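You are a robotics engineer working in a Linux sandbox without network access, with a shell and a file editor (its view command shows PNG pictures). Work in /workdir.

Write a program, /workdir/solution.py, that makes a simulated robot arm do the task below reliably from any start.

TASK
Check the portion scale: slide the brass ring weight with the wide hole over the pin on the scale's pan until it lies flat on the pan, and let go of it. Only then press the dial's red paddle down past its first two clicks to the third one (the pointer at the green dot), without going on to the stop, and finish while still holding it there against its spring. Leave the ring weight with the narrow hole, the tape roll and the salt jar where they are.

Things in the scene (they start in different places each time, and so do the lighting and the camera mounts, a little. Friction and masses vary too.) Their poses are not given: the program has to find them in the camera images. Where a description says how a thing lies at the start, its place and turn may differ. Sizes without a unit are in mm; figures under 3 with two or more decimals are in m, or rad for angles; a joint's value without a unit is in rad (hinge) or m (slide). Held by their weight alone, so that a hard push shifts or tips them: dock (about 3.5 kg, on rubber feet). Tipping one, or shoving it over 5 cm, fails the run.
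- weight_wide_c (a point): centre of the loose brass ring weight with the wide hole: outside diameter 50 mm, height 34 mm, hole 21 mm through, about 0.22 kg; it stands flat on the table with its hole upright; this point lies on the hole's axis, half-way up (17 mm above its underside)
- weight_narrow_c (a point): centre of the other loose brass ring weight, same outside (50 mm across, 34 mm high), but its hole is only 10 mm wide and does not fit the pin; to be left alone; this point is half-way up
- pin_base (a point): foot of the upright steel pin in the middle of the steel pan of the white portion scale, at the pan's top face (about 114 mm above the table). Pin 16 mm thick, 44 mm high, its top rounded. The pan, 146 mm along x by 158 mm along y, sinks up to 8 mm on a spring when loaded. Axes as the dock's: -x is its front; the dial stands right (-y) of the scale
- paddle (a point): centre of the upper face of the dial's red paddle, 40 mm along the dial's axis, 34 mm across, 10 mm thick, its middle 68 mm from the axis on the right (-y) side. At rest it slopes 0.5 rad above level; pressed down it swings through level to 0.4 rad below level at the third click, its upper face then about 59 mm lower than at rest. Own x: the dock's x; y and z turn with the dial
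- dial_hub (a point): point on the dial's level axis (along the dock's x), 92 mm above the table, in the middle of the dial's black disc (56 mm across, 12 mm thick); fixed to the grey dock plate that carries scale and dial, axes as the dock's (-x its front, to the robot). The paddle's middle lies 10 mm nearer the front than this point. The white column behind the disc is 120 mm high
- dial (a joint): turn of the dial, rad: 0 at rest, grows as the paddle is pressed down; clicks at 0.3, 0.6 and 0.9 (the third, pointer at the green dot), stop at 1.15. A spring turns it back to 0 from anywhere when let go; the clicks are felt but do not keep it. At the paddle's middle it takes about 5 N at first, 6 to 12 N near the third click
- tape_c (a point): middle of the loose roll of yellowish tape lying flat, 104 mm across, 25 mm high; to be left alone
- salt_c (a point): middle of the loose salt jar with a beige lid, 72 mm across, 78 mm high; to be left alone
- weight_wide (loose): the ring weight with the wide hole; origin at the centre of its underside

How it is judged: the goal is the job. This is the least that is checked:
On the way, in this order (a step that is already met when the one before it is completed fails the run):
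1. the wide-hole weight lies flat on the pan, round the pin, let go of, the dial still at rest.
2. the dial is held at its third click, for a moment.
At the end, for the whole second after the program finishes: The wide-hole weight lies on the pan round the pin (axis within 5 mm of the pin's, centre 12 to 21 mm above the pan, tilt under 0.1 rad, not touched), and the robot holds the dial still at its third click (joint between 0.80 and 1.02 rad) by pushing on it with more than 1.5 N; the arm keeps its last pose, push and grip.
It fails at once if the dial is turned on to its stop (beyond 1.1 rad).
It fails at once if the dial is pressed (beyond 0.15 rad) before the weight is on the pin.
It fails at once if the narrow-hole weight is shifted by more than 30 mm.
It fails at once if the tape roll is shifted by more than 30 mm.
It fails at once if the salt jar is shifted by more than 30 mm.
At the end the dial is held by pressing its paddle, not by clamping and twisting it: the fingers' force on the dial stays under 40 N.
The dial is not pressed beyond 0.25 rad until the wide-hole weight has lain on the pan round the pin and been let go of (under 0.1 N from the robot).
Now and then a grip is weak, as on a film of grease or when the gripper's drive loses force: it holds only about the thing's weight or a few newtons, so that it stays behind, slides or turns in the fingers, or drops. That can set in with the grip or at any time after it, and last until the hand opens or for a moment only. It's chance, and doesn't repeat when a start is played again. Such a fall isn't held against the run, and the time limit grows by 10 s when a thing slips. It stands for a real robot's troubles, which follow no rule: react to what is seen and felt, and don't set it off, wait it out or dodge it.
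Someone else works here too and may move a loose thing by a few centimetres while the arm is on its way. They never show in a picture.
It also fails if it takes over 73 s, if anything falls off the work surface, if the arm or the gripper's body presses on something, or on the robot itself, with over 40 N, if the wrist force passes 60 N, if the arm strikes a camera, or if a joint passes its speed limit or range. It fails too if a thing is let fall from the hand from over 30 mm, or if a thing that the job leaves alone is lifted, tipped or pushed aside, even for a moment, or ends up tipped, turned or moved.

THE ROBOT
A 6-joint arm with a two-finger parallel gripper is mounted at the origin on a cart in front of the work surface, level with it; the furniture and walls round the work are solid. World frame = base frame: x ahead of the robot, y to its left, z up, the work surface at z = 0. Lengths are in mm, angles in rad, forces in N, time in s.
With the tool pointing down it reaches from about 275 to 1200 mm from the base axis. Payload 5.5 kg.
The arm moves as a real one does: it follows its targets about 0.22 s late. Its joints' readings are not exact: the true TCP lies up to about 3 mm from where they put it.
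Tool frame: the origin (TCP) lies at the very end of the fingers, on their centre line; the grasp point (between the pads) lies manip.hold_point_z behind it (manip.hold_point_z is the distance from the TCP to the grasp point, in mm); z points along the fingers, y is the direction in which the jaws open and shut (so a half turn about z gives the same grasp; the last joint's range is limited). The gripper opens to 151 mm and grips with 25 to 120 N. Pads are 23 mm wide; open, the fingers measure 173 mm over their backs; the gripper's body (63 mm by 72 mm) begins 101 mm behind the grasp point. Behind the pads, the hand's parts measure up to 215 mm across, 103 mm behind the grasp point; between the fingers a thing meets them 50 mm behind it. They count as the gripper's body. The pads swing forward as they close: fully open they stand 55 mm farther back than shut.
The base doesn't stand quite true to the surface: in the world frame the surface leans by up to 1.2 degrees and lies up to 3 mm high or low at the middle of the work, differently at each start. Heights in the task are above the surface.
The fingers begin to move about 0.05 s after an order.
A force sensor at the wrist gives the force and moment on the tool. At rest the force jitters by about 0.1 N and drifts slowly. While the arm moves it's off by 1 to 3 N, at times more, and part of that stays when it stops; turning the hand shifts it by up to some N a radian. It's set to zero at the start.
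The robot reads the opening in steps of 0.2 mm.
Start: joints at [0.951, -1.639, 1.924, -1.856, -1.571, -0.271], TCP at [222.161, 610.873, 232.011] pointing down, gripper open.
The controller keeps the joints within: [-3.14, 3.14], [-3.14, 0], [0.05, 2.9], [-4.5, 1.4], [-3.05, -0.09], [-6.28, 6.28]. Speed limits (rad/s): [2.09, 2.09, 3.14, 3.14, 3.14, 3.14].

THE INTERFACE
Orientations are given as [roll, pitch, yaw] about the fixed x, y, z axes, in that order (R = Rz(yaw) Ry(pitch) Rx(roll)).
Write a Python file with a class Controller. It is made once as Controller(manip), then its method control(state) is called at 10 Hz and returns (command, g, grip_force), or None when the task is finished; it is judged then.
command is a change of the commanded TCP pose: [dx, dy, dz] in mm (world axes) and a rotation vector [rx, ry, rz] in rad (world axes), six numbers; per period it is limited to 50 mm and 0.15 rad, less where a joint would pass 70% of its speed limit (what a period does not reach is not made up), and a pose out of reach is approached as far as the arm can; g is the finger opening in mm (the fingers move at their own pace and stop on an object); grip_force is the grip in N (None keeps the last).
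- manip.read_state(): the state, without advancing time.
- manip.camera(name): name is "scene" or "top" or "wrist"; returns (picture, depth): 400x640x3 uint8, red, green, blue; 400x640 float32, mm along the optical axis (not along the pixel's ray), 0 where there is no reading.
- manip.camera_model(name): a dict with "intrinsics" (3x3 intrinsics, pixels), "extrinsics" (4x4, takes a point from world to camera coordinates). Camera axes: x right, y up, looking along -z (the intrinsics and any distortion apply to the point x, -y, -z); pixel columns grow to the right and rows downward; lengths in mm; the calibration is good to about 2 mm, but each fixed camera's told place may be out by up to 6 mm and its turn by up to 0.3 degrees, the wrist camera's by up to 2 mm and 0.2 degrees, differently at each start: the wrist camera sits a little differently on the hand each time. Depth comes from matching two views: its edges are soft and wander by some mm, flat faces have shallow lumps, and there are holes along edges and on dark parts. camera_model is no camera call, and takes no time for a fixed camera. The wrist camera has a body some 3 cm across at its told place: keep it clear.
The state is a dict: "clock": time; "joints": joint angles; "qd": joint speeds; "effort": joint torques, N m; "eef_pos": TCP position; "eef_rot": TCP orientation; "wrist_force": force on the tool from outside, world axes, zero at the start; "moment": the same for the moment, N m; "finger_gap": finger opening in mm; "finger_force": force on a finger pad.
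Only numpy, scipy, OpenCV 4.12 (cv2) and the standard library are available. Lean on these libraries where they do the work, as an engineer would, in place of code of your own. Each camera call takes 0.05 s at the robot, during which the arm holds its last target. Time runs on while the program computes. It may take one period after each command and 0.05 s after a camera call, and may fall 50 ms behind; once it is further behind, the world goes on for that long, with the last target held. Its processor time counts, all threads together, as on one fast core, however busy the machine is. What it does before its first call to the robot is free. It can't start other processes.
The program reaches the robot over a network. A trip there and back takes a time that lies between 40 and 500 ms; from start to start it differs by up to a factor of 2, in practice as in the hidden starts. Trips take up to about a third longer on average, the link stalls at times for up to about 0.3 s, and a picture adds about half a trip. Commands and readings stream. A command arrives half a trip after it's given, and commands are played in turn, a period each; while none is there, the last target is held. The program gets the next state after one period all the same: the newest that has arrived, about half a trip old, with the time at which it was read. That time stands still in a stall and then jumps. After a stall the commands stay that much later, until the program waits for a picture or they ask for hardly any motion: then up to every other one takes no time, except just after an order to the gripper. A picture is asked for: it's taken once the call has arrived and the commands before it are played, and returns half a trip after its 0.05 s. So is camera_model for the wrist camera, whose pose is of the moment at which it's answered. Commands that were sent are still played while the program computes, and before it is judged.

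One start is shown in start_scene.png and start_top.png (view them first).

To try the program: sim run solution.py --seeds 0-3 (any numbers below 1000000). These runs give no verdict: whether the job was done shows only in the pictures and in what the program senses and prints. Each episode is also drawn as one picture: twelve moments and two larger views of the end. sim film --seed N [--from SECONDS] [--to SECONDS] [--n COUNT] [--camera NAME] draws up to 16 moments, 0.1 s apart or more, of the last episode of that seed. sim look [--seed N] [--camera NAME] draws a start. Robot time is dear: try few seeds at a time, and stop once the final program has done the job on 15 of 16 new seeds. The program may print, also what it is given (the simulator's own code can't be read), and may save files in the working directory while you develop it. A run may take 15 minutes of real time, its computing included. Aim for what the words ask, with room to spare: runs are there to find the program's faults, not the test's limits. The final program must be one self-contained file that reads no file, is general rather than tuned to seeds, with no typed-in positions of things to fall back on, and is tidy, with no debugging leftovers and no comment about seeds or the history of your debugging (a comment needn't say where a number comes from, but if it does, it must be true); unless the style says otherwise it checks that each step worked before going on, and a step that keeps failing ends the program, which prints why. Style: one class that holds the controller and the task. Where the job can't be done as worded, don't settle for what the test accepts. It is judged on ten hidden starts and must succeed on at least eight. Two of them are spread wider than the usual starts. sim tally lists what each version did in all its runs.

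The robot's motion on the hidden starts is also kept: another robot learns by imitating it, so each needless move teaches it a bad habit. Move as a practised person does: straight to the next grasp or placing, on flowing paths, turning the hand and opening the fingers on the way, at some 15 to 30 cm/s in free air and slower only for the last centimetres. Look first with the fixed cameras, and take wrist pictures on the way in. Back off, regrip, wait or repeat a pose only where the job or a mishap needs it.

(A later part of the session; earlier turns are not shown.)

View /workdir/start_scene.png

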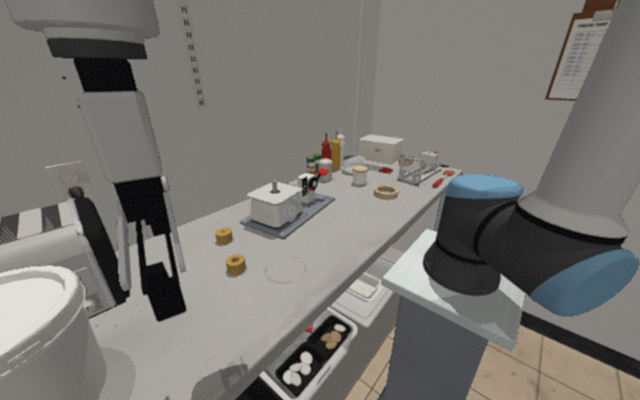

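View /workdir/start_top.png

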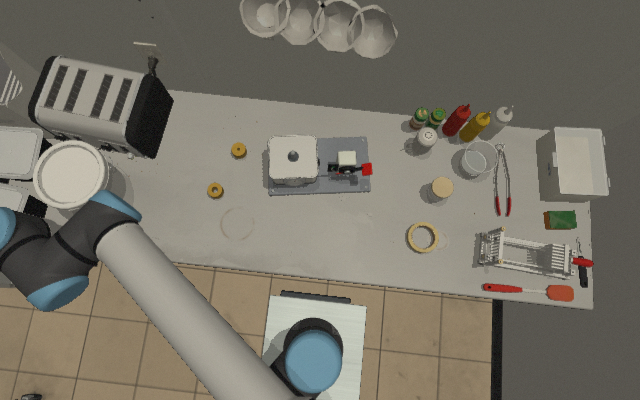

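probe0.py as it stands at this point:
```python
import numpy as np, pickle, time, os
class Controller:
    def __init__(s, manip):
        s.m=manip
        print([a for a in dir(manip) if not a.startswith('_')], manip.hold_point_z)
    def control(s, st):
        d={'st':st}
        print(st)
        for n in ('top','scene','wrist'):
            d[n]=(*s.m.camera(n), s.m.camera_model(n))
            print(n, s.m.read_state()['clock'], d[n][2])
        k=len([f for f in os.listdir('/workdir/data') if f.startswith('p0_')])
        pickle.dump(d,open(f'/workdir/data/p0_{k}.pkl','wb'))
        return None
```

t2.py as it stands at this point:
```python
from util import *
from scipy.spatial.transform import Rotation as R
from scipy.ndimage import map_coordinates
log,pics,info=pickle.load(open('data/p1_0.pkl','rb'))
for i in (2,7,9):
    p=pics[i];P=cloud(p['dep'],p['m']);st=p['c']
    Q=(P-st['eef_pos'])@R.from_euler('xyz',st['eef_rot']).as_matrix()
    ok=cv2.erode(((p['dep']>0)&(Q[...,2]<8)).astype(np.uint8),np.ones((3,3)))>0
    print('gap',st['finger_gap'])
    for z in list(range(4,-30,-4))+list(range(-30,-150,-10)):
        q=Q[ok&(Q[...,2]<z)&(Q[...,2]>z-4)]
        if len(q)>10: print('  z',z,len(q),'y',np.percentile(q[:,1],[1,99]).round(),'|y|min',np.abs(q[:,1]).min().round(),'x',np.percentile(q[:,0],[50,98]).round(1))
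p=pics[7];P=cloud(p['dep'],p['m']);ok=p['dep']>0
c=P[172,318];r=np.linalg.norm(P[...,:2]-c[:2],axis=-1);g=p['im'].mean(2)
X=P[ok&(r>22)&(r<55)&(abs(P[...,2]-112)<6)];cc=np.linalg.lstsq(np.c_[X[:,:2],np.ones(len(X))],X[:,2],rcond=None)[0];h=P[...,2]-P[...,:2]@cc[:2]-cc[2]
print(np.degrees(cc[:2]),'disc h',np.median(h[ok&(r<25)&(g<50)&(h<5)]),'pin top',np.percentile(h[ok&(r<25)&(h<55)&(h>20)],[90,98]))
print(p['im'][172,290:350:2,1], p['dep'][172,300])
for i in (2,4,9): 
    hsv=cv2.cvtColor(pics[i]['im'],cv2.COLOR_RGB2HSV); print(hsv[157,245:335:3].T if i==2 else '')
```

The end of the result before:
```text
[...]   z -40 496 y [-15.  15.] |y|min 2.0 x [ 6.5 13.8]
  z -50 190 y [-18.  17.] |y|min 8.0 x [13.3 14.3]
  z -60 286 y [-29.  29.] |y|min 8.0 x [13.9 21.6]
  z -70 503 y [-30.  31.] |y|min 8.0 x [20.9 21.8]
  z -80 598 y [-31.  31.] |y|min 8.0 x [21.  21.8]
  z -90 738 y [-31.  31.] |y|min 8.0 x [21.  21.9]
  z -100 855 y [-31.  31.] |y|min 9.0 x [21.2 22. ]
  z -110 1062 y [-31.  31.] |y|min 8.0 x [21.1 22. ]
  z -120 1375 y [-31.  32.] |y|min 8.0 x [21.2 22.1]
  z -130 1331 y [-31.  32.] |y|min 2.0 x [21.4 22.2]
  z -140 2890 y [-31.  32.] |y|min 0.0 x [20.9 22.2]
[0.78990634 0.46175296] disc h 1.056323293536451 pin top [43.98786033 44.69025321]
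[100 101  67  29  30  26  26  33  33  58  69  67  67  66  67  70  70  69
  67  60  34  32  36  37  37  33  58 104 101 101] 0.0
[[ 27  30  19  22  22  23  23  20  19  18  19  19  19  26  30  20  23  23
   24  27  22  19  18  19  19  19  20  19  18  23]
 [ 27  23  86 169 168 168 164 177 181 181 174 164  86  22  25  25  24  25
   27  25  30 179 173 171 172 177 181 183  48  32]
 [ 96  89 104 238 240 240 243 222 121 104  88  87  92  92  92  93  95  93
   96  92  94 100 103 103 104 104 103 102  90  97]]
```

```bash
cd /workdir; cat > solution.py <<'E'
"""Put the wide-hole ring weight on the scale's pin, then hold the dial at its third click.

The top camera gives the layout. The wrist camera refines it on the way in to the weight,
the pin and the paddle, and checks the results. Units: mm, rad, N, s.
"""
from types import SimpleNamespace

import cv2
import numpy as np
from scipy.interpolate import BPoly
from scipy.optimize import least_squares
from scipy.spatial.transform import Rotation

# The things
RING_RADIUS, RING_HEIGHT = 25.0, 34.0
WIDE_HOLE = 7.7                     # a hole of a larger radius is the wide one
PAN_HEIGHT, PIN_HEIGHT = 114.0, 44.0
COLLAR_RADIUS, COLLAR_HEIGHT = 17.5, 1.0    # dark disc round the foot of the pin
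PADDLE_SIZE = np.array([40.0, 34.0, 10.0])
PADDLE_ARM, REST_SLOPE = 68.0, 0.5
THIRD_CLICK, DIAL_TOLERANCE = 0.9, 0.04

# The hand
OPEN, GRIP, SHUT = 76.0, 35.0, 0.0  # ordered finger openings
GRIP_FORCE = 28.0                   # low enough for the weight to slide if it jams
TIP_HALF_WIDTH = 11.5
HAND_BOXES = [                      # (x, y, z) ranges in the tool frame, fingers at OPEN
    ((-12, 12), (38, 48), (-45, -7)), ((-12, 12), (-48, -38), (-45, -7)),
    ((-14, 14), (36, 57), (-65, -45)), ((-14, 14), (-57, -36), (-65, -45)),
    ((-22, 22), (-70, 70), (-119, -68)), ((-36, 36), (-45, 45), (-260, -119)),
    ((36, 105), (-20, 30), (-245, -200)), ((-55, 55), (-55, 55), (-440, -260))]

# Motion
PERIOD = 0.1
FAST, NEAR, SLOW = 270.0, 110.0, 50.0
ACCELERATION, TURN_RATE = 650.0, 1.0
RING_HOVER, PIN_HOVER, PADDLE_HOVER = 55.0, 90.0, 40.0
CONTACT_FORCE = 12.0
ATTEMPTS = 5

# Obstacle map
CELL, LAYER, MAP_TOP = 4.0, 8.0, 320.0
MAP_ORIGIN, MAP_SHAPE = np.array([0.0, -900.0]), (275, 450)


class Controller:
    def __init__(self, manip):
        cv2.setNumThreads(1)
        self.manip = manip
        self.pixels = np.dstack(np.meshgrid(np.arange(640), np.arange(400))).astype(np.float32)
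        angles = np.linspace(0, 2 * np.pi, 32, endpoint=False)
        self.ring_shape = self.prism(RING_RADIUS * np.c_[np.cos(angles), np.sin(angles)], RING_HEIGHT)
        corners = np.array([[1, 1], [-1, 1], [-1, -1], [1, -1]])
        self.paddle_shape = self.prism(corners * PADDLE_SIZE[:2] / 2, PADDLE_SIZE[2])
        self.hand_points = np.vstack([self.box_points(box) for box in HAND_BOXES])
        self.state = None
        self.pos = self.rot = None          # commanded TCP pose
        self.last_step = np.zeros(3)
        self.opening = OPEN
        self.commands = self.task()

    def control(self, state):
        self.state = state
        try:
            return next(self.commands), self.opening, GRIP_FORCE
        except StopIteration:
            return None
        except RuntimeError as error:
            print(f"Giving up: {error}")
            return None

    def report(self, text):
        print(f"{self.state['clock']:5.1f} s  {text}")

    # ------------------------------------------------------------------ the task

    def task(self):
        self.pos, self.rot = self.home = self.tool_pose(self.state)
        camera = np.linalg.inv(self.manip.camera_model("wrist")["extrinsics"])
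        self.mount_pos = self.rot.inv().apply(camera[:3, 3] - self.pos)
        self.mount_rot = self.rot.inv() * Rotation.from_matrix(camera[:3, :3])
        ring = self.survey()
        for _ in range(ATTEMPTS):
            if not self.is_seated(ring):
                held = yield from self.pick(ring)
                if held is None or not (yield from self.thread(held)):
                    ring = yield from self.search()
                    continue
            yield from self.release()
            yield from self.go_to_paddle()
            if self.brass_on_pin(self.picture("scene")):
                yield from self.press()
                return
            self.report("the weight is not seen on the pin")
            ring = yield from self.search(self.pin)
        raise RuntimeError(f"the weight is not on the pin after {ATTEMPTS} attempts")

    def survey(self):
        """Find the table, the dock and both weights from above. Returns the wide-hole weight."""
        for _ in range(3):
            view = self.picture("top")
            self.find_table(view)
            rings = sorted(self.rings_from_above(view), key=lambda ring: -ring.hole)
            if len(rings) >= 2 and self.find_dock(view):
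                self.narrow = rings[1].centre
                self.map_obstacles(view, rings[:2])
                return rings[0]
        raise RuntimeError("the top camera does not show the scale, the dial and two weights")

    def pick(self, ring):
        """Grasp the weight. Returns its pose in the tool frame, or None if it is not held."""
        self.opening = OPEN
        pos, rot, room = self.plan_grasp(ring)
        for _ in range(ATTEMPTS):
            yield from self.travel(pos - RING_HOVER * self.axis(rot, 2), rot)
            expected = ring
            ring = self.wide_ring((yield from self.look(2)))
            if ring is None or self.is_seated(ring):
                self.report("the weight is not where it was expected")
                return None
            pos, rot, room = self.plan_grasp(ring)
            shift = np.linalg.norm(ring.centre - expected.centre)
            may_roll = ring.axis @ self.up < 0.9
            if shift < (4 if may_roll else 60) and self.turn(self.rot, rot) < 0.7:
                break
        else:
            raise RuntimeError("the weight does not stay in one place")

        if not (yield from self.descend(pos, rot, RING_HOVER - 5, NEAR if room > 8 else SLOW / 2)):
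            self.report("the fingers met something beside the weight")
            yield from self.move([self.pos - RING_HOVER * self.axis(self.rot, 2)], speed=NEAR)
            return None
        yield from self.hold(1)
        self.opening = GRIP
        yield from self.wait_for(lambda: self.state["finger_force"] > GRIP_FORCE / 2 or self.is_empty(), 2.0)
        if abs(self.state["finger_gap"] - 2 * RING_RADIUS) > 4:
            self.report(f"missed the weight (fingers at {self.state['finger_gap']:.0f} mm)")
            yield from self.release()
            yield from self.move([self.pos - RING_HOVER * self.axis(self.rot, 2)], speed=NEAR)
            return None
        self.report("holding the wide-hole weight")
        return self.in_tool(ring, self.pos, self.rot)

    def thread(self, held):
        """Carry the weight over the pin and lower it on to the pan. False if it was lost."""
        rot = self.plan_place(held)
        lift = 0.0
        for _ in range(ATTEMPTS):
            if not (yield from self.carry(self.pin_view(held, rot, lift), rot, held)):
                return False
            view = yield from self.look(3)
            held = self.held_ring(view, held)
            if held is None:
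                return False
            rot = self.plan_place(held)
            if self.turn(self.rot, rot) > 0.2:
                self.report("the weight has turned in the fingers")
                continue
            if not self.find_pin(view):
                self.report("the pin is not in sight")
                lift += 25
                continue
            seat = self.seat_position(held, rot)
            reached = yield from self.descend(seat, rot, PIN_HEIGHT + 25, SLOW, self.is_empty)
            view = yield from self.look(2)
            held = self.held_ring(view, held)
            if held is None:
                return False
            if self.is_seated(self.in_world(held, view.tool_pos, view.tool_rot)):
                self.report("the weight lies on the pan round the pin")
                return True
            self.report("the weight did not reach the pan" if reached else "the weight caught on the pin")
            rise = PIN_HEIGHT + 15 - self.up @ (self.pos - self.seat_position(held, self.rot))
            yield from self.move([self.pos + max(rise, 0) * self.up], speed=NEAR)
            rot = self.plan_place(held)
        raise RuntimeError("the weight does not go over the pin")

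    def release(self):
        self.opening = OPEN
        if not (yield from self.wait_for(lambda: self.state["finger_gap"] > 2 * RING_RADIUS + 6, 3.0)):
            raise RuntimeError("the fingers do not open")

    def search(self, near=None):
        """Find the wide-hole weight again after a mishap, widening the view step by step."""
        self.opening = OPEN
        near = self.pos if near is None else near
        ring = self.wide_ring((yield from self.look(3))) or self.stray_ring()
        if ring is None:
            yield from self.travel(near + (280 - self.height(near)) * self.up, self.press_rot)
            ring = self.wide_ring((yield from self.look(2))) or self.stray_ring()
        if ring is None:
            yield from self.travel(*self.home)
            yield from self.hold(3)
            ring = self.stray_ring()
        if ring is None:
            raise RuntimeError("the wide-hole weight is nowhere to be seen")
        self.report("found the weight again")
        return ring

    def go_to_paddle(self):
        """Rise clear of the weight and the pin, and shut the fingers on the way to the dial."""
        def shut_when_clear():
            if np.linalg.norm((self.pos - self.pin)[:2]) > 70:
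                self.opening = SHUT

        corner = self.pos + max(PAN_HEIGHT + 75 - self.height(self.pos), 0) * self.up
        goal = self.tip_position(0.0) + PADDLE_HOVER * self.up
        yield from self.move([corner, corner, goal], self.press_rot, turning=(0.25, 0.95), watch=shut_when_clear)
        self.opening = SHUT

    def press(self):
        """Take the paddle along its arc to the third click and check the dial's turn."""
        for _ in range(3):
            if self.find_paddle((yield from self.look(1))):
                break
        else:
            raise RuntimeError("the paddle is not in sight")
        if not (yield from self.wait_for(lambda: self.state["finger_gap"] < 10, 2.0)):
            raise RuntimeError("the fingers do not shut")
        free = self.state["wrist_force"].copy()
        start = self.tip_position(0.0)
        path = self.bezier([self.pos, start + 0.6 * PADDLE_HOVER * self.up, start])
        aim = THIRD_CLICK
        arc = [self.tip_position(turn) for turn in np.linspace(0, aim, 60)[1:]]
        path = np.vstack([path, arc])
        for _ in range(ATTEMPTS):
            if not (yield from self.follow(path, speed=NEAR, slow_for=70,
                                           watch=lambda: self.load(free) > 2.5 * CONTACT_FORCE)):
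                yield from self.move([self.pos + PADDLE_HOVER * self.up], speed=NEAR)
                raise RuntimeError("the paddle resists far more than its spring should")
            turn = self.dial_turn((yield from self.look(3)), aim)
            push = (self.state["wrist_force"] - free) @ self.up
            if turn is None:
                path = np.array([self.pos])
                continue
            self.report(f"dial at {turn:.2f} rad, pressed with {push:.1f} N")
            if abs(turn - THIRD_CLICK) < DIAL_TOLERANCE and push > 2.0:
                return
            aim += np.clip(THIRD_CLICK - turn, -0.1, 0.1)
            path = np.array([self.pos, self.tip_position(aim)])
        raise RuntimeError("could not confirm that the dial is held at its third click")

    def is_empty(self):
        return self.state["finger_gap"] < 2 * RING_RADIUS - 7

    def is_seated(self, ring):
        offset = ring.centre - self.pin
        above = offset @ self.up
        return (np.linalg.norm(offset - above * self.up) < 6 and abs(above - RING_HEIGHT / 2) < 9
                and ring.axis @ self.up > np.cos(0.15))

    def load(self, free):
        return np.linalg.norm(self.state["wrist_force"] - free)

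    # ------------------------------------------------------------------ planning

    def plan_grasp(self, ring):
        """TCP pose with the jaws across the weight's diameter, and the room round the hand there.

        A weight that does not stand upright is taken half-way between its axis and the
        vertical, so that the hand leans as far the other way when it sets it down.
        """
        if ring.axis @ self.up > np.cos(0.15):
            depth = 12.0
            options = self.spins(self.align(self.axis(self.rot, 2), -self.up) * self.rot)
        else:
            depth = 6.0
            options = []
            for axis in (ring.axis, -ring.axis):
                if axis @ self.up > -0.3:
                    z = -self.unit(axis + self.up)
                    y = self.unit(np.cross(axis, self.up))
                    options.append(Rotation.from_matrix(np.c_[np.cross(y, z), y, z]))
        pos, rot, room = self.best_pose([(ring.centre + depth * self.axis(rot, 2), rot) for rot in options])
        return pos, rot, room

    def plan_place(self, held):
        """Hand orientation in which the held weight is upright."""
        rot = self.align(self.rot.apply(held.axis), self.up) * self.rot
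        if self.axis(rot, 2) @ self.up < -np.cos(0.35):
            return rot
        return self.best_pose([(self.seat_position(held, r) + PIN_HEIGHT * self.up, r) for r in self.spins(rot)])[1]

    def best_pose(self, poses):
        """The pose that keeps the hand clear with the least turning, and its room."""
        rated = [(pos, rot, self.room(pos + rot.apply(self.hand_points))) for pos, rot in poses]
        return min(rated, key=lambda r: self.turn(self.rot, r[1]) + 0.5 * self.turn(r[1], self.press_rot)
                   + 0.012 * max(26 - r[2], 0) ** 2)

    def spins(self, rot):
        return [Rotation.from_rotvec(angle * self.up) * rot for angle in np.arange(-20, 20) * np.pi / 20]

    def seat_position(self, held, rot):
        """TCP position with the held weight round the pin, just bearing on the sprung pan."""
        return self.pin + (RING_HEIGHT / 2 - 2.0) * self.up - rot.apply(held.centre)

    def pin_view(self, held, rot, lift):
        """TCP position over the pin from which the camera sees its foot past the held weight."""
        eye = rot.apply(self.mount_pos)
        ring = rot.apply(held.centre)
        aside = self.unit(np.cross(self.up, self.axis(rot, 1)))
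        for shift in range(0, 60, 4):
            pos = self.seat_position(held, rot) + (PIN_HOVER + lift) * self.up - shift * aside
            if np.linalg.norm(np.cross(ring - eye, self.unit(self.pin - pos - eye))) > RING_RADIUS + 7:
                break
        return pos

    def paddle_pose(self, hub, turn):
        """Centre and orientation of the paddle at a turn of the dial."""
        rot = self.dock_rot * Rotation.from_rotvec([turn - REST_SLOPE, 0, 0])
        return hub + rot.apply([0, -PADDLE_ARM, 0]), rot

    def tip_position(self, turn):
        """TCP position at which the upright shut fingers hold the dial at this turn.

        Their outer edge bears on the paddle while it slopes up, their inner edge after that.
        """
        centre, rot = self.paddle_pose(self.hub, turn)
        edge = TIP_HALF_WIDTH * np.sign(turn - REST_SLOPE)
        return centre + rot.apply([0, edge, PADDLE_SIZE[2] / 2]) - self.dock_rot.apply([0, edge, 0])

    def map_obstacles(self, view, rings):
        """For each level above the table, the distance to whatever stands higher than that."""
        height = cv2.medianBlur(self.height(view.points).astype(np.float32), 3)
        keep = view.valid & (height > 9) & ~self.grow(height > MAP_TOP + 40, 3)
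        for centre, radius in [(self.pos, 140), (np.zeros(3), 275)] + [(r.centre, 36) for r in rings]:
            keep &= np.linalg.norm(view.points[..., :2] - centre[:2], axis=-1) > radius
        skyline = np.zeros(MAP_SHAPE)
        np.maximum.at(skyline, self.cells(view.points[keep]), height[keep])
        self.distance = CELL * np.array([
            cv2.distanceTransform((skyline <= level).astype(np.uint8), cv2.DIST_L2, 5)
            for level in np.arange(0, MAP_TOP, LAYER)])

    @staticmethod
    def cells(points):
        index = np.round((points[:, :2] - MAP_ORIGIN) / CELL).astype(int)
        return tuple(np.clip(index, 0, np.array(MAP_SHAPE) - 1).T)

    def room(self, points):
        """Least horizontal distance from the points to an obstacle that reaches up to them."""
        height = self.height(points)
        layer = np.clip(height // LAYER, 0, len(self.distance) - 1).astype(int)
        room = self.distance[(layer, *self.cells(points))].min()
        low = points[height < RING_HEIGHT + 5]
        return np.min(np.linalg.norm(low[:, :2] - self.narrow[:2], axis=1) - RING_RADIUS, initial=room)

    def clearest(self, routes, rot, body, turning):
        """The first route along which the body (tool frame) stays clear, or else the last."""
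        spin = (rot * self.rot.inv()).as_rotvec()
        for route in routes:
            path = self.bezier([self.pos] + route, 30)
            along = self.arc_length(path)
            share = self.ease(along / max(along[-1], 1e-6), turning)
            between = ((np.linalg.norm((path - path[0])[:, :2], axis=1) > 8)
                       & (np.linalg.norm(path - path[-1], axis=1) > 25))
            if all(self.room(pos - 12 * self.up + (Rotation.from_rotvec(s * spin) * self.rot).apply(body)) > 12
                   for pos, s in zip(path[between], share[between])):
                break
        return route

    # ------------------------------------------------------------------ motion

    def travel(self, goal, rot):
        """Free-air move with an empty hand, arching as high as the obstacles require."""
        reach = np.linalg.norm((goal - self.pos)[:2])
        routes = [[goal + min(0.2 * reach, 60) * self.up, goal]]
        for level in (150, 210, 270):
            ends = [p + max(level - self.height(p), 0) * self.up for p in (self.pos, goal)]
            routes.append([ends[0]] * 2 + [ends[1]] * 2 + [goal])
        turning = (0.0, 0.85)
        yield from self.move(self.clearest(routes, rot, self.hand_points, turning), rot, turning=turning)

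    def carry(self, goal, rot, held):
        """Lift the weight and swing it to the goal in one arc. False if it slips out."""
        corner = self.pos + max(self.up @ (goal - self.pos), 0) * self.up
        routes = [[corner] * n + [goal] for n in (1, 2, 4)]
        body = held.centre + self.align([0, 0, 1], held.axis).apply(self.ring_shape.corners)
        turning = (0.25, 0.95)
        route = self.clearest(routes, rot, np.vstack([body, self.hand_points]), turning)
        if (yield from self.move(route, rot, turning=turning, watch=self.is_empty)):
            return True
        self.report("the weight slipped out of the fingers")
        for _ in range(3):
            yield self.step(self.pos + 0.5 * self.last_step, self.rot)
        return False

    def descend(self, goal, rot, straight, speed, lost=lambda: False):
        """Curve on to the line of approach and go straight down its last part. False if stopped."""
        way = self.unit(goal - self.pos) if straight is None else None
        way = -self.up if self.opening == GRIP else self.axis(rot, 2)
        depth = way @ (goal - self.pos)
        straight = min(straight, depth)
        entry = goal - 0.8 * straight * way
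        path = np.vstack([self.bezier([self.pos, goal - (0.6 * depth + 0.4 * straight) * way, entry]),
                          np.linspace(entry, goal, 40)[1:]])
        free = self.state["wrist_force"].copy()
        lined_up = 1 - 0.8 * straight / self.arc_length(path)[-1]
        if (yield from self.follow(path, rot, NEAR, 0.8 * straight, speed, (0.0, lined_up),
                                   lambda: self.load(free) > CONTACT_FORCE or lost())):
            return True
        yield self.step(self.tool_pose(self.state)[0] - 3 * way, self.rot)
        return False

    def move(self, route, rot=None, **options):
        """Follow the Bezier curve from the commanded position through these control points."""
        return (yield from self.follow(self.bezier([self.pos] + route), rot, **options))

    def follow(self, path, rot=None, speed=FAST, slow_for=0.0, slow_speed=SLOW, turning=(0.0, 1.0), watch=None):
        """Run along a path within the speed limits, turning the hand over the given share of it.

        Returns False as soon as watch() is true.
        """
        start = self.rot
        spin = ((start if rot is None else rot) * start.inv()).as_rotvec()
        along = self.arc_length(path)
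        s = np.linspace(0, max(along[-1], 1e-3), 150)
        points = np.array([np.interp(s, along, column) for column in path.T]).T
        share = self.ease(s / s[-1], turning)
        bend = np.linalg.norm(np.gradient(np.gradient(points, s, axis=0), s, axis=0), axis=1)
        limit = np.minimum.reduce([np.where(s > s[-1] - slow_for, slow_speed, speed),
                                   np.sqrt(1.5 * ACCELERATION / np.clip(bend, 1e-6, 0.3)),
                                   TURN_RATE / (np.linalg.norm(spin) * np.gradient(share, s) + 1e-9)])
        limit[[0, -1]] = 0
        v = np.sqrt((limit ** 2 + 2 * ACCELERATION * np.abs(s[:, None] - s)).min(axis=1))
        times = np.r_[0, np.cumsum(2 * np.diff(s) / (v[:-1] + v[1:]))]
        for t in np.linspace(0, times[-1], int(np.ceil(times[-1] / PERIOD)) + 1)[1:]:
            if watch and watch():
                return False
            yield self.step(np.array([np.interp(t, times, column) for column in points.T]),
                            Rotation.from_rotvec(np.interp(t, times, share) * spin) * start)
        return True

    def step(self, pos, rot):
        """The command that takes the target to this pose, or as far as one period allows."""
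        self.last_step = (pos - self.pos) * min(1, 45 / (np.linalg.norm(pos - self.pos) + 1e-9))
        command = np.r_[self.last_step, (rot * self.rot.inv()).as_rotvec()]
        self.pos, self.rot = self.pos + self.last_step, rot
        return command

    def hold(self, periods):
        for _ in range(periods):
            yield self.step(self.pos, self.rot)

    def wait_for(self, condition, seconds):
        for _ in range(round(seconds / PERIOD)):
            if condition():
                return True
            yield from self.hold(1)
        return condition()

    # ------------------------------------------------------------------ pictures

    def look(self, settle):
        """A wrist picture, taken when the arm has had some periods to catch up with its target."""
        yield from self.hold(settle)
        return self.picture("wrist")

    def picture(self, name):
        rgb, depth = self.manip.camera(name)
        self.state = self.manip.read_state()
        view = SimpleNamespace(rgb=rgb, hsv=cv2.cvtColor(rgb, cv2.COLOR_RGB2HSV))
        if name == "wrist":
            # The picture is a little older than the state: the arm lagged about twice as much then.
            pos, rot = self.tool_pose(self.state)
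            view.tool_pos, view.tool_rot = 2 * pos - self.pos, rot * self.rot.inv() * rot
            view.eye = view.tool_pos + view.tool_rot.apply(self.mount_pos)
            axes = (view.tool_rot * self.mount_rot).as_matrix()
            view.lens = self.wrist_lens
        else:
            model = self.manip.camera_model(name)
            camera = np.linalg.inv(model["extrinsics"])
            view.eye, axes, view.lens = camera[:3, 3], camera[:3, :3], model["intrinsics"]
        view.axes = axes * [1, -1, -1]
        view.focal = view.lens[0, 0]
        view.depth = np.where(depth > 0, depth, cv2.medianBlur(depth, 5))
        view.valid = view.depth > 0
        to_ray = view.axes @ np.linalg.inv(view.lens)
        view.rays = cv2.transform(self.pixels, to_ray)
        view.points = view.rays * view.depth[..., None] + view.eye.astype(np.float32)
        return view

    @staticmethod
    def project(view, points):
        image = (points - view.eye) @ view.axes @ view.lens.T
        return image[..., :2] / image[..., 2:]

    @staticmethod
    def brass(view):
        return cv2.inRange(view.hsv, (11, 90, 28), (35, 255, 255)) > 0

    @staticmethod
    def red(view):
        return (cv2.inRange(view.hsv, (0, 110, 28), (8, 255, 255))
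                | cv2.inRange(view.hsv, (170, 110, 28), (180, 255, 255))) > 0

    @staticmethod
    def grow(mask, pixels):
        return cv2.dilate(mask.astype(np.uint8), np.ones((2 * pixels + 1,) * 2, np.uint8)) > 0

    @staticmethod
    def blobs(mask, least):
        """The mask's connected parts of at least this many pixels, largest first."""
        _, labels, stats, _ = cv2.connectedComponentsWithStats(mask.astype(np.uint8))
        areas = stats[1:, cv2.CC_STAT_AREA]
        return [labels == i + 1 for i in np.argsort(-areas) if areas[i] >= least]

    # ------------------------------------------------------------------ fixed cameras

    def height(self, points):
        return points @ self.up - self.table_level

    def find_table(self, view):
        points = view.points[view.valid][::7].astype(float)
        points = points[(np.abs(points[:, 2]) < 30) & (np.linalg.norm(points[:, :2], axis=1) > 330)]
        terms = np.c_[points[:, :2], np.ones(len(points))]
        near = np.ones(len(points), bool)
        for tolerance in (12, 8, 5, 5):
            plane = np.linalg.lstsq(terms[near], points[near, 2], rcond=None)[0]
            near = np.abs(terms @ plane - points[:, 2]) < tolerance
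        self.up = self.unit(np.r_[-plane[:2], 1])
        self.table_level = plane[2] * self.up[2]

    def find_dock(self, view):
        """The pan is the square at its height that has the red paddle beside it."""
        height = self.height(view.points)
        reds = [view.points[blob] for blob in
                self.blobs(self.red(view) & view.valid & (height > 105) & (height < 150), 40)]
        paddles = [np.median(points, axis=0) for points in reds if np.ptp(points[:, :2], axis=0).max() < 70]
        for blob in self.blobs(view.valid & (np.abs(height - PAN_HEIGHT) < 11), 1200):
            centre, size, angle = cv2.minAreaRect(view.points[blob][:, :2].astype(np.float32))
            beside = [p for p in paddles if 150 < np.linalg.norm(p[:2] - centre) < 300 and p[1] < centre[1]]
            if min(size) < 130 or max(size) > 180 or not beside:
                continue
            paddle = min(beside, key=lambda p: np.linalg.norm(p[:2] - centre))
            left = centre - paddle[:2]
            rough = np.arctan2(left[1], left[0]) - np.pi / 2
            yaw = rough + (np.radians(angle) - rough + np.pi / 4) % (np.pi / 2) - np.pi / 4
            self.dock_rot = self.align([0, 0, 1], self.up) * Rotation.from_euler("z", yaw)
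            self.press_rot = self.dock_rot * Rotation.from_euler("xz", [np.pi, np.pi / 2])
            self.pin = np.r_[centre, 0.0]
            self.pin[2] = (PAN_HEIGHT - self.height(self.pin)) / self.up[2]
            offset, rot = self.paddle_pose(np.zeros(3), 0.0)
            self.hub = paddle - offset - rot.apply([0, 0, PADDLE_SIZE[2] / 2])
            return True
        return False

    def rings_from_above(self, view, highest=45.0):
        """Brass things of a weight's size. Their hole is rated by how much its colour stands out."""
        height = self.height(view.points)
        rings = []
        for blob in self.blobs(self.brass(view) & view.valid & (height > 15) & (height < highest + 10), 70):
            points = view.points[blob]
            top = np.percentile(height[blob], 70)
            xy, radius = cv2.minEnclosingCircle(points[:, :2].astype(np.float32))
            if not (19 < radius < 35 and 24 < top < highest and np.median(view.hsv[blob][:, 1]) > 115):
                continue
            face = np.r_[xy, 0.0]
            face[2] = (top - self.height(face)) / self.up[2]
            off_axis = np.linalg.norm(self.pixels - self.project(view, face), axis=-1) \
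                * np.median(view.depth[blob]) / view.focal
            colour = np.median(view.rgb[(off_axis > 13) & (off_axis < 21)], axis=0)
            differs = np.linalg.norm(view.rgb[off_axis < 14] - colour, axis=1) / np.linalg.norm(colour)
            hole = 14 * np.sqrt(np.mean(np.clip(differs / 0.25 - 0.2, 0, 1)))
            rings.append(SimpleNamespace(centre=face - RING_HEIGHT / 2 * self.up, axis=self.up, hole=hole))
        return rings

    def stray_ring(self):
        """The weight that the top camera shows away from the narrow-hole one, if any."""
        rings = [ring for ring in self.rings_from_above(self.picture("top"), PAN_HEIGHT + 60)
                 if np.linalg.norm(ring.centre - self.narrow) > 35]
        return min(rings, key=lambda ring: np.linalg.norm(ring.centre - self.pos), default=None)

    def brass_on_pin(self, view):
        offset = view.points[self.brass(view) & view.valid] - self.pin
        near = (np.linalg.norm(offset[:, :2], axis=1) < RING_RADIUS + 15) & (np.abs(offset[:, 2] - 15) < 35)
        return near.sum() >= 25

    # ------------------------------------------------------------------ wrist camera

    def evidence(self, view, colour, face):
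        """Surface points of a face, and the unhidden outline of the coloured patch it is part of."""
        labels = cv2.connectedComponents(colour.astype(np.uint8))[1]
        patch = (labels == np.bincount(labels[face]).argmax()).astype(np.uint8)
        outline = max(cv2.findContours(patch, cv2.RETR_EXTERNAL, cv2.CHAIN_APPROX_NONE)[0], key=len)[:, 0]
        depth = view.depth[face]
        hidden = self.grow((view.hsv[..., 2] < 22) | (view.valid & (view.depth < depth.min() - 20)), 3)
        hidden[[0, -1]] = hidden[:, [0, -1]] = True
        scale = np.median(depth) / view.focal
        close = np.linalg.norm(outline - self.pixels[face].mean(axis=0), axis=1) * scale < 45
        outline = outline[close & ~hidden[outline[:, 1], outline[:, 0]]]
        points = view.points[face].astype(float)
        return SimpleNamespace(points=points[::len(points) // 200 + 1], scale=scale,
                               outline=outline[::len(outline) // 120 + 1].astype(float))

    def fit(self, view, seen, shape, pose, start):
        """Fit a convex solid at pose(x) to the evidence. Returns x and the share that agrees."""
        def errors(x):
            centre, rot = pose(x)
            axes = rot.as_matrix()
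            surface = ((seen.points - centre) @ axes @ shape.normals.T - shape.offsets).max(axis=1)
            image = self.project(view, centre + shape.corners @ axes.T)
            hull = image[cv2.convexHull(image.astype(np.float32), returnPoints=False)[:, 0]]
            sides = np.roll(hull, -1, axis=0) - hull
            outward = sides[:, ::-1] * [1, -1] / (np.linalg.norm(sides, axis=1, keepdims=True) + 1e-9)
            outline = (seen.outline @ outward.T - (hull * outward).sum(axis=1)).max(axis=1) + 0.5
            return np.r_[surface, 2 * seen.scale * outline]

        x = least_squares(errors, start, loss="soft_l1", x_scale="jac", ftol=1e-3, max_nfev=25).x
        agrees = np.abs(errors(x)) < 2.5
        n = len(seen.points)
        return x, min(agrees[:n].mean(), agrees[n:].sum() / max(len(seen.outline), 20))

    def faces(self, view, colour):
        """The colour's areas of smooth depth, clear of their soft edges."""
        rough = cv2.morphologyEx(view.depth, cv2.MORPH_GRADIENT, np.ones((3, 3), np.uint8)) > 5
        return view.valid & ~rough & ~self.grow(~colour, 1)

    def rings(self, view, likely_axis):
        """Yield the pose of each weight in a wrist picture."""
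        colour = self.brass(view)
        found = []
        for face in self.blobs(self.faces(view, colour) & (self.height(view.points) > 3), 250):
            points = view.points[face]
            middle = points.mean(axis=0)
            if (np.percentile(np.linalg.norm(points - middle, axis=1), 95) > 32
                    or any(np.linalg.norm(middle - ring.centre) < 32 for ring in found)):
                continue
            ring = self.fit_ring(view, self.evidence(view, colour, face), likely_axis)
            if ring is not None:
                found.append(ring)
                yield ring

    def fit_ring(self, view, seen, likely_axis):
        middle = seen.points.mean(axis=0)
        start = middle + 17 * self.unit(middle - view.eye)
        level = [self.dock_rot.apply([np.cos(a), np.sin(a), 0]) for a in np.arange(4) * np.pi / 4]
        for axis in [likely_axis] + level:
            base = self.align([0, 0, 1], axis)

            def pose(x):
                return start + x[:3], base * Rotation.from_rotvec(np.r_[x[3:], 0, 0, 0][:3])

            x, agreement = self.fit(view, seen, self.ring_shape, pose, np.zeros(5))
            if agreement < 0.75:
                continue
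            if axis is likely_axis and np.linalg.norm(x[3:]) < 0.05:
                x, _ = self.fit(view, seen, self.ring_shape, pose, x[:3])
            centre, rot = pose(x)
            axis = self.axis(rot, 2)
            return SimpleNamespace(centre=centre, axis=axis if axis @ likely_axis > 0 else -axis)
        return None

    def hole_radius(self, view, ring):
        """Radius of the area in the upper face where the depth falls away."""
        grid = np.mgrid[-14:14.1:0.7, -14:14.1:0.7].reshape(2, -1).T
        grid = grid[np.linalg.norm(grid, axis=1) < 14]
        face = ring.centre + self.align([0, 0, 1], ring.axis).apply(np.c_[grid, np.full(len(grid), RING_HEIGHT / 2)])
        u, v = np.clip(np.round(self.project(view, face)).astype(int), 0, [639, 399]).T
        solid = view.valid[v, u] & (view.depth[v, u] < (face - view.eye) @ view.axes[:, 2] + 4)
        return 14 * np.sqrt(1 - solid.mean())

    def wide_ring(self, view):
        """The wide-hole weight in a wrist picture, if any. One that was upset can only be it."""
        wide = None
        for ring in self.rings(view, self.up):
            if (ring.axis @ self.up < np.cos(0.15) or self.height(ring.centre) > RING_HEIGHT
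                    or self.hole_radius(view, ring) > WIDE_HOLE):
                wide = wide or ring
            else:
                self.narrow = ring.centre
        return wide

    def held_ring(self, view, held):
        """Pose of the weight in the tool frame, or None if it is no longer between the pads."""
        if not self.is_empty():
            for ring in self.rings(view, view.tool_rot.apply(held.axis)):
                ring = self.in_tool(ring, view.tool_pos, view.tool_rot)
                if np.linalg.norm(ring.centre - [0, 0, -self.manip.hold_point_z]) < 45:
                    return ring
        self.report("the weight is no longer in the hand")
        return None

    def find_pin(self, view):
        """Match a circle to the rim of the pin's dark collar, in the picture laid on to the pan."""
        offset = view.points - self.pin.astype(np.float32)
        above = offset @ self.up.astype(np.float32)
        spread = np.hypot(offset[..., 0], offset[..., 1])
        pan = view.valid & (np.abs(above) < 12) & (spread > 25) & (spread < 60)
        if pan.sum() < 300:
            return False
        level = np.median(above[pan])
        step = 0.25
        ticks = np.arange(-45, 45 + step, step)
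        plane = np.dstack([*np.meshgrid(ticks, ticks), np.full((len(ticks),) * 2, level + COLLAR_HEIGHT)])
        plane = self.pin + plane @ self.dock_rot.as_matrix().T
        where = self.project(view, plane).astype(np.float32)
        hidden = self.grow(self.brass(view) | (view.valid & (above > PIN_HEIGHT + 10)), 3)
        shown = cv2.remap((~hidden).astype(np.float32), where, None, cv2.INTER_NEAREST)
        grey = cv2.remap(view.rgb.mean(axis=2, dtype=np.float32), where, None, cv2.INTER_LINEAR)
        grey = cv2.GaussianBlur(grey, (0, 0), 0.5 / step)
        gx, gy = (cv2.Sobel(grey, cv2.CV_32F, *d) / (8 * step) for d in ((1, 0), (0, 1)))
        contrast = cv2.dilate(grey, np.ones((13, 13), np.uint8)) + 5
        x, y = np.meshgrid(*[np.arange(-20, 20 + step, step)] * 2)
        r = np.hypot(x, y) + 1e-9
        rim = np.exp(-0.5 * ((r - COLLAR_RADIUS) / 0.5) ** 2) / r
        rim /= (rim * r).sum()
        score = sum(cv2.matchTemplate(g * shown / contrast, (rim * c).astype(np.float32), cv2.TM_CCORR)
                    for g, c in ((gx, x), (gy, y)))
        _, best, _, (column, row) = cv2.minMaxLoc(score)
        self.pin_score = best
        if best < 0.04:
            return False
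        self.pin = plane[row + len(x) // 2, column + len(x) // 2] - COLLAR_HEIGHT * self.up
        return True

    def paddle_evidence(self, view, turn):
        colour = self.red(view)
        near = np.linalg.norm(view.points - self.paddle_pose(self.hub, turn)[0].astype(np.float32), axis=-1) < 45
        face = self.faces(view, colour) & near
        return self.evidence(view, colour, face) if face.sum() > 80 else None

    def find_paddle(self, view):
        """Refine the place of the dial's axis from the paddle at rest."""
        seen = self.paddle_evidence(view, 0.0)
        if seen is None:
            return False
        centre, rot = self.paddle_pose(self.hub, 0.0)
        shift, agreement = self.fit(view, seen, self.paddle_shape, lambda x: (centre + x, rot),
                                    seen.points.mean(axis=0) - 5 * self.up - centre)
        if agreement < 0.7:
            return False
        self.hub = self.hub + shift
        return True

    def dial_turn(self, view, expected):
        """The dial's turn from where the paddle is seen, or None."""
        seen = self.paddle_evidence(view, expected)
        if seen is None:
            return None
        (turn,), agreement = self.fit(view, seen, self.paddle_shape,
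                                      lambda x: self.paddle_pose(self.hub, x[0]), [expected])
        return turn if agreement > 0.5 else None

    # ------------------------------------------------------------------ geometry

    @staticmethod
    def tool_pose(state):
        return np.array(state["eef_pos"], float), Rotation.from_euler("xyz", state["eef_rot"])

    @staticmethod
    def in_tool(ring, pos, rot):
        """A weight's pose in the tool frame, its axis pointing towards the wrist."""
        axis = rot.inv().apply(ring.axis)
        return SimpleNamespace(centre=rot.inv().apply(ring.centre - pos), axis=axis if axis[2] < 0 else -axis)

    @staticmethod
    def in_world(held, pos, rot):
        return SimpleNamespace(centre=pos + rot.apply(held.centre), axis=rot.apply(held.axis))

    @staticmethod
    def unit(vector):
        return vector / np.linalg.norm(vector)

    @staticmethod
    def axis(rot, index):
        return rot.as_matrix()[:, index]

    @staticmethod
    def align(vector, onto):
        """The smallest rotation that takes one direction on to another."""
        return Rotation.align_vectors([onto], [vector])[0]

    @staticmethod
    def turn(a, b):
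        return (b * a.inv()).magnitude()

    @staticmethod
    def ease(progress, span):
        u = np.clip((progress - span[0]) / (span[1] - span[0]), 0, 1)
        return u * u * (3 - 2 * u)

    @staticmethod
    def bezier(points, count=200):
        return BPoly(np.array(points)[:, None], [0, 1])(np.linspace(0, 1, count))

    @staticmethod
    def arc_length(path):
        return np.r_[0, np.cumsum(np.linalg.norm(np.diff(path, axis=0), axis=1))]

    @staticmethod
    def box_points(box):
        return np.array(np.meshgrid(*[np.linspace(a, b, min((b - a) // 12 + 2, 7)) for a, b in box])).reshape(3, -1).T

    @staticmethod
    def prism(outline, height):
        """Corners and face planes of an upright prism about the origin."""
        middles = (outline + np.roll(outline, -1, axis=0)) / 2
        offsets = np.linalg.norm(middles, axis=1)
        return SimpleNamespace(
            corners=np.vstack([np.c_[outline, np.full(len(outline), z)] for z in (-height / 2, height / 2)]),
            normals=np.vstack([np.c_[middles / offsets[:, None], np.zeros(len(outline))], [[0, 0, 1], [0, 0, -1]]]),
            offsets=np.r_[offsets, height / 2, height / 2])
E
python3 - <<'E'
s=open('/workdir/solution.py').read()
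s=s.replace('''        camera = np.linalg.inv(self.manip.camera_model("wrist")["extrinsics"])
''','''        model = self.manip.camera_model("wrist")
        camera = np.linalg.inv(model["extrinsics"])
        self.wrist_lens = model["intrinsics"]
''').replace('''        way = self.unit(goal - self.pos) if straight is None else None
''','')
open('/workdir/solution.py','w').write(s)
E
cat > off.py <<'E'
import pickle, time, numpy as np, cv2
from solution import *
class Fake:
    hold_point_z=18.
    def camera(s,n): return s.d[n][:2]
    def camera_model(s,n): return s.d[n][2]
    def read_state(s): return s.st
def make(k):
    m=Fake(); m.d=pickle.load(open(f'data/p0_{k}.pkl','rb')); m.st=m.d['st']; c=Controller(m); return c,m
if __name__=='__main__':
  for k in range(12):
    c,m=make(k); t=time.process_time(); c.control(m.st); t=time.process_time()-t
    v=c.picture('top'); r=c.rings_from_above(v,174)
    w=max(r,key=lambda x:x.hole);g=c.plan_grasp(w)
    print(k,round(t,3),[(x.centre.round().tolist(),round(x.hole,1)) for x in r],c.pin.round(),c.dock_rot.inv().apply(c.hub-c.pin).round(),'yaw',g[1].as_euler('xyz')[2].round(2),round(g[2]),c.brass_on_pin(c.picture('scene')))
  c,m=make(1); c.control(m.st)
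  log,pics,info=pickle.load(open('data/p1_0.pkl','rb'))
  for p in pics[1:]:
    m.d['wrist']=(p['im'],p['dep'],p['m']); m.st=p['b']; c.pos=p['p']; c.rot=c.tool_pose(p['c'])[1]
    t=time.process_time(); v=c.picture('wrist'); t1=time.process_time()
    print(p['tag'],[(r.centre.round(1),r.axis.round(3),round(c.hole_radius(v,r),1)) for r in c.rings(v,c.up)],round(t1-t,3),round(time.process_time()-t1,3))
    t=time.process_time()
    if 'pin' in p['tag']: print(c.find_pin(v),c.pin.round(2),c.pin_score,time.process_time()-t)
    if 'pad' in p['tag']: print(c.hub.round(1),c.find_paddle(v),c.hub.round(2),c.dial_turn(v,0.1),time.process_time()-t)
E
OMP_NUM_THREADS=1 python3 off.py
```

```text
0 0.278 [([365.0, 358.0, 16.0], np.float64(5.5)), ([643.0, 306.0, 9.0], np.float64(10.9)), ([493.0, -743.0, 6.0], np.float64(6.2))] [485. 224. 111.] [ -54. -177.  -24.] yaw 1.22 20 False
1 0.198 [([416.0, 319.0, 18.0], np.float64(6.0)), ([623.0, 284.0, 19.0], np.float64(10.7)), ([498.0, -750.0, 13.0], np.float64(7.2))] [452.  79. 115.] [ -66. -171.  -26.] yaw 1.22 120 False
2 0.238 [([464.0, 342.0, 24.0], np.float64(6.1)), ([487.0, 235.0, 21.0], np.float64(11.5))] [686.  94. 119.] [ -60. -178.  -23.] yaw 1.22 54 False
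3 0.263 [([540.0, 335.0, 17.0], np.float64(5.8)), ([475.0, 245.0, 14.0], np.float64(10.8))] [496.  92. 109.] [ -54. -177.  -25.] yaw 1.22 28 False
4 0.231 [([767.0, -464.0, 126.0], np.float64(7.7)), ([406.0, 345.0, 13.0], np.float64(6.0)), ([607.0, 319.0, 10.0], np.float64(10.8)), ([487.0, -740.0, 14.0], np.float64(9.4))] [598.   2. 110.] [ -65. -174.  -24.] yaw 1.22 130 False
5 0.236 [([775.0, -459.0, 137.0], np.float64(7.6)), ([598.0, 296.0, 24.0], np.float64(6.0)), ([469.0, 230.0, 24.0], np.float64(10.9))] [511.  42. 122.] [ -57. -180.  -22.] yaw 1.22 62 False
6 0.212 [([381.0, 331.0, 22.0], np.float64(5.8)), ([612.0, 316.0, 25.0], np.float64(11.1))] [494.  23. 117.] [ -59. -175.  -22.] yaw 1.22 150 False
7 0.244 [([534.0, 285.0, 14.0], np.float64(6.2)), ([496.0, 361.0, 14.0], np.float64(11.4))] [509.  21. 114.] [ -50. -176.  -24.] yaw 1.38 30 False
8 0.205 [([546.0, 284.0, 19.0], np.float64(6.0)), ([371.0, 284.0, 18.0], np.float64(11.3))] [591.  94. 115.] [ -68. -174.  -23.] yaw 1.22 100 False
9 0.252 [([401.0, 327.0, 22.0], np.float64(5.4)), ([543.0, 298.0, 17.0], np.float64(10.6))] [598.  88. 112.] [ -54. -179.  -23.] yaw 1.22 71 False
10 0.237 [([768.0, -460.0, 129.0], np.float64(11.0)), ([603.0, 298.0, 11.0], np.float64(5.9)), ([407.0, 281.0, 10.0], np.float64(11.2))] [518. -34. 110.] [ -65. -175.  -25.] yaw 1.22 123 False
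11 0.253 [([545.0, 415.0, 17.0], np.float64(10.9)), ([430.0, 264.0, 15.0], np.float64(6.0)), ([493.0, -749.0, 24.0], np.float64(5.0))] [652.  34. 120.] [ -67. -173.  -24.] yaw 1.22 96 False
w70 moving [(array([415. , 328.2,  14.6]), array([-0.017, -0.002,  1.   ]), np.float64(4.4)), (array([613.6, 307.9,  17.1]), array([-0.017, -0.002,  1.   ]), np.float64(10.3))] 0.009 0.061
w70 [(array([414.3, 329.3,  15.1]), array([-0.017, -0.002,  1.   ]), np.float64(6.8)), (array([612.8, 308.8,  17.6]), array([-0.017, -0.002,  1.   ]), np.float64(10.4))] 0.009 0.061
w6 [(array([613. , 308.7,  17.2]), array([-0.017, -0.002,  1.   ]), np.float64(10.3))] 0.009 0.031
closed [(array([629.7, 311. ,  17.6]), array([-0.017, -0.002,  1.   ]), np.float64(10.2))] 0.01 0.033
lifted [(array([414.7, 329.4,  16.6]), array([-0.017, -0.002,  1.   ]), np.float64(4.6)), (array([629.3, 311.5,  19.5]), array([-0.017, -0.002,  1.   ]), np.float64(10.9))] 0.011 0.055
pin+40 [] 0.009 0.006
True [453.07  87.97 111.43] 0.12832069396972656 0.032529745999999804
pin0 [] 0.008 0.007
True [453.85  87.53 111.6 ] 0.225588858127594 0.032297156999999466
pin+35 yaw0 [(array([416.4, 328. ,  16.6]), array([-0.017, -0.002,  1.   ]), np.float64(4.4))] 0.009 0.029
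True [454.11  87.55 111.32] 0.21053364872932434 0.03049109300000019
pad [] 0.009 0.005
[401.3 -97.   87.4] True [402.29 -90.58  88.06] 0.00016318004344507083 0.035797928000000034
pad yaw0 [] 0.008 0.006
[402.3 -90.6  88.1] True [400.96 -89.17  87.16] -0.000526864407170113 0.037503526000000065
```

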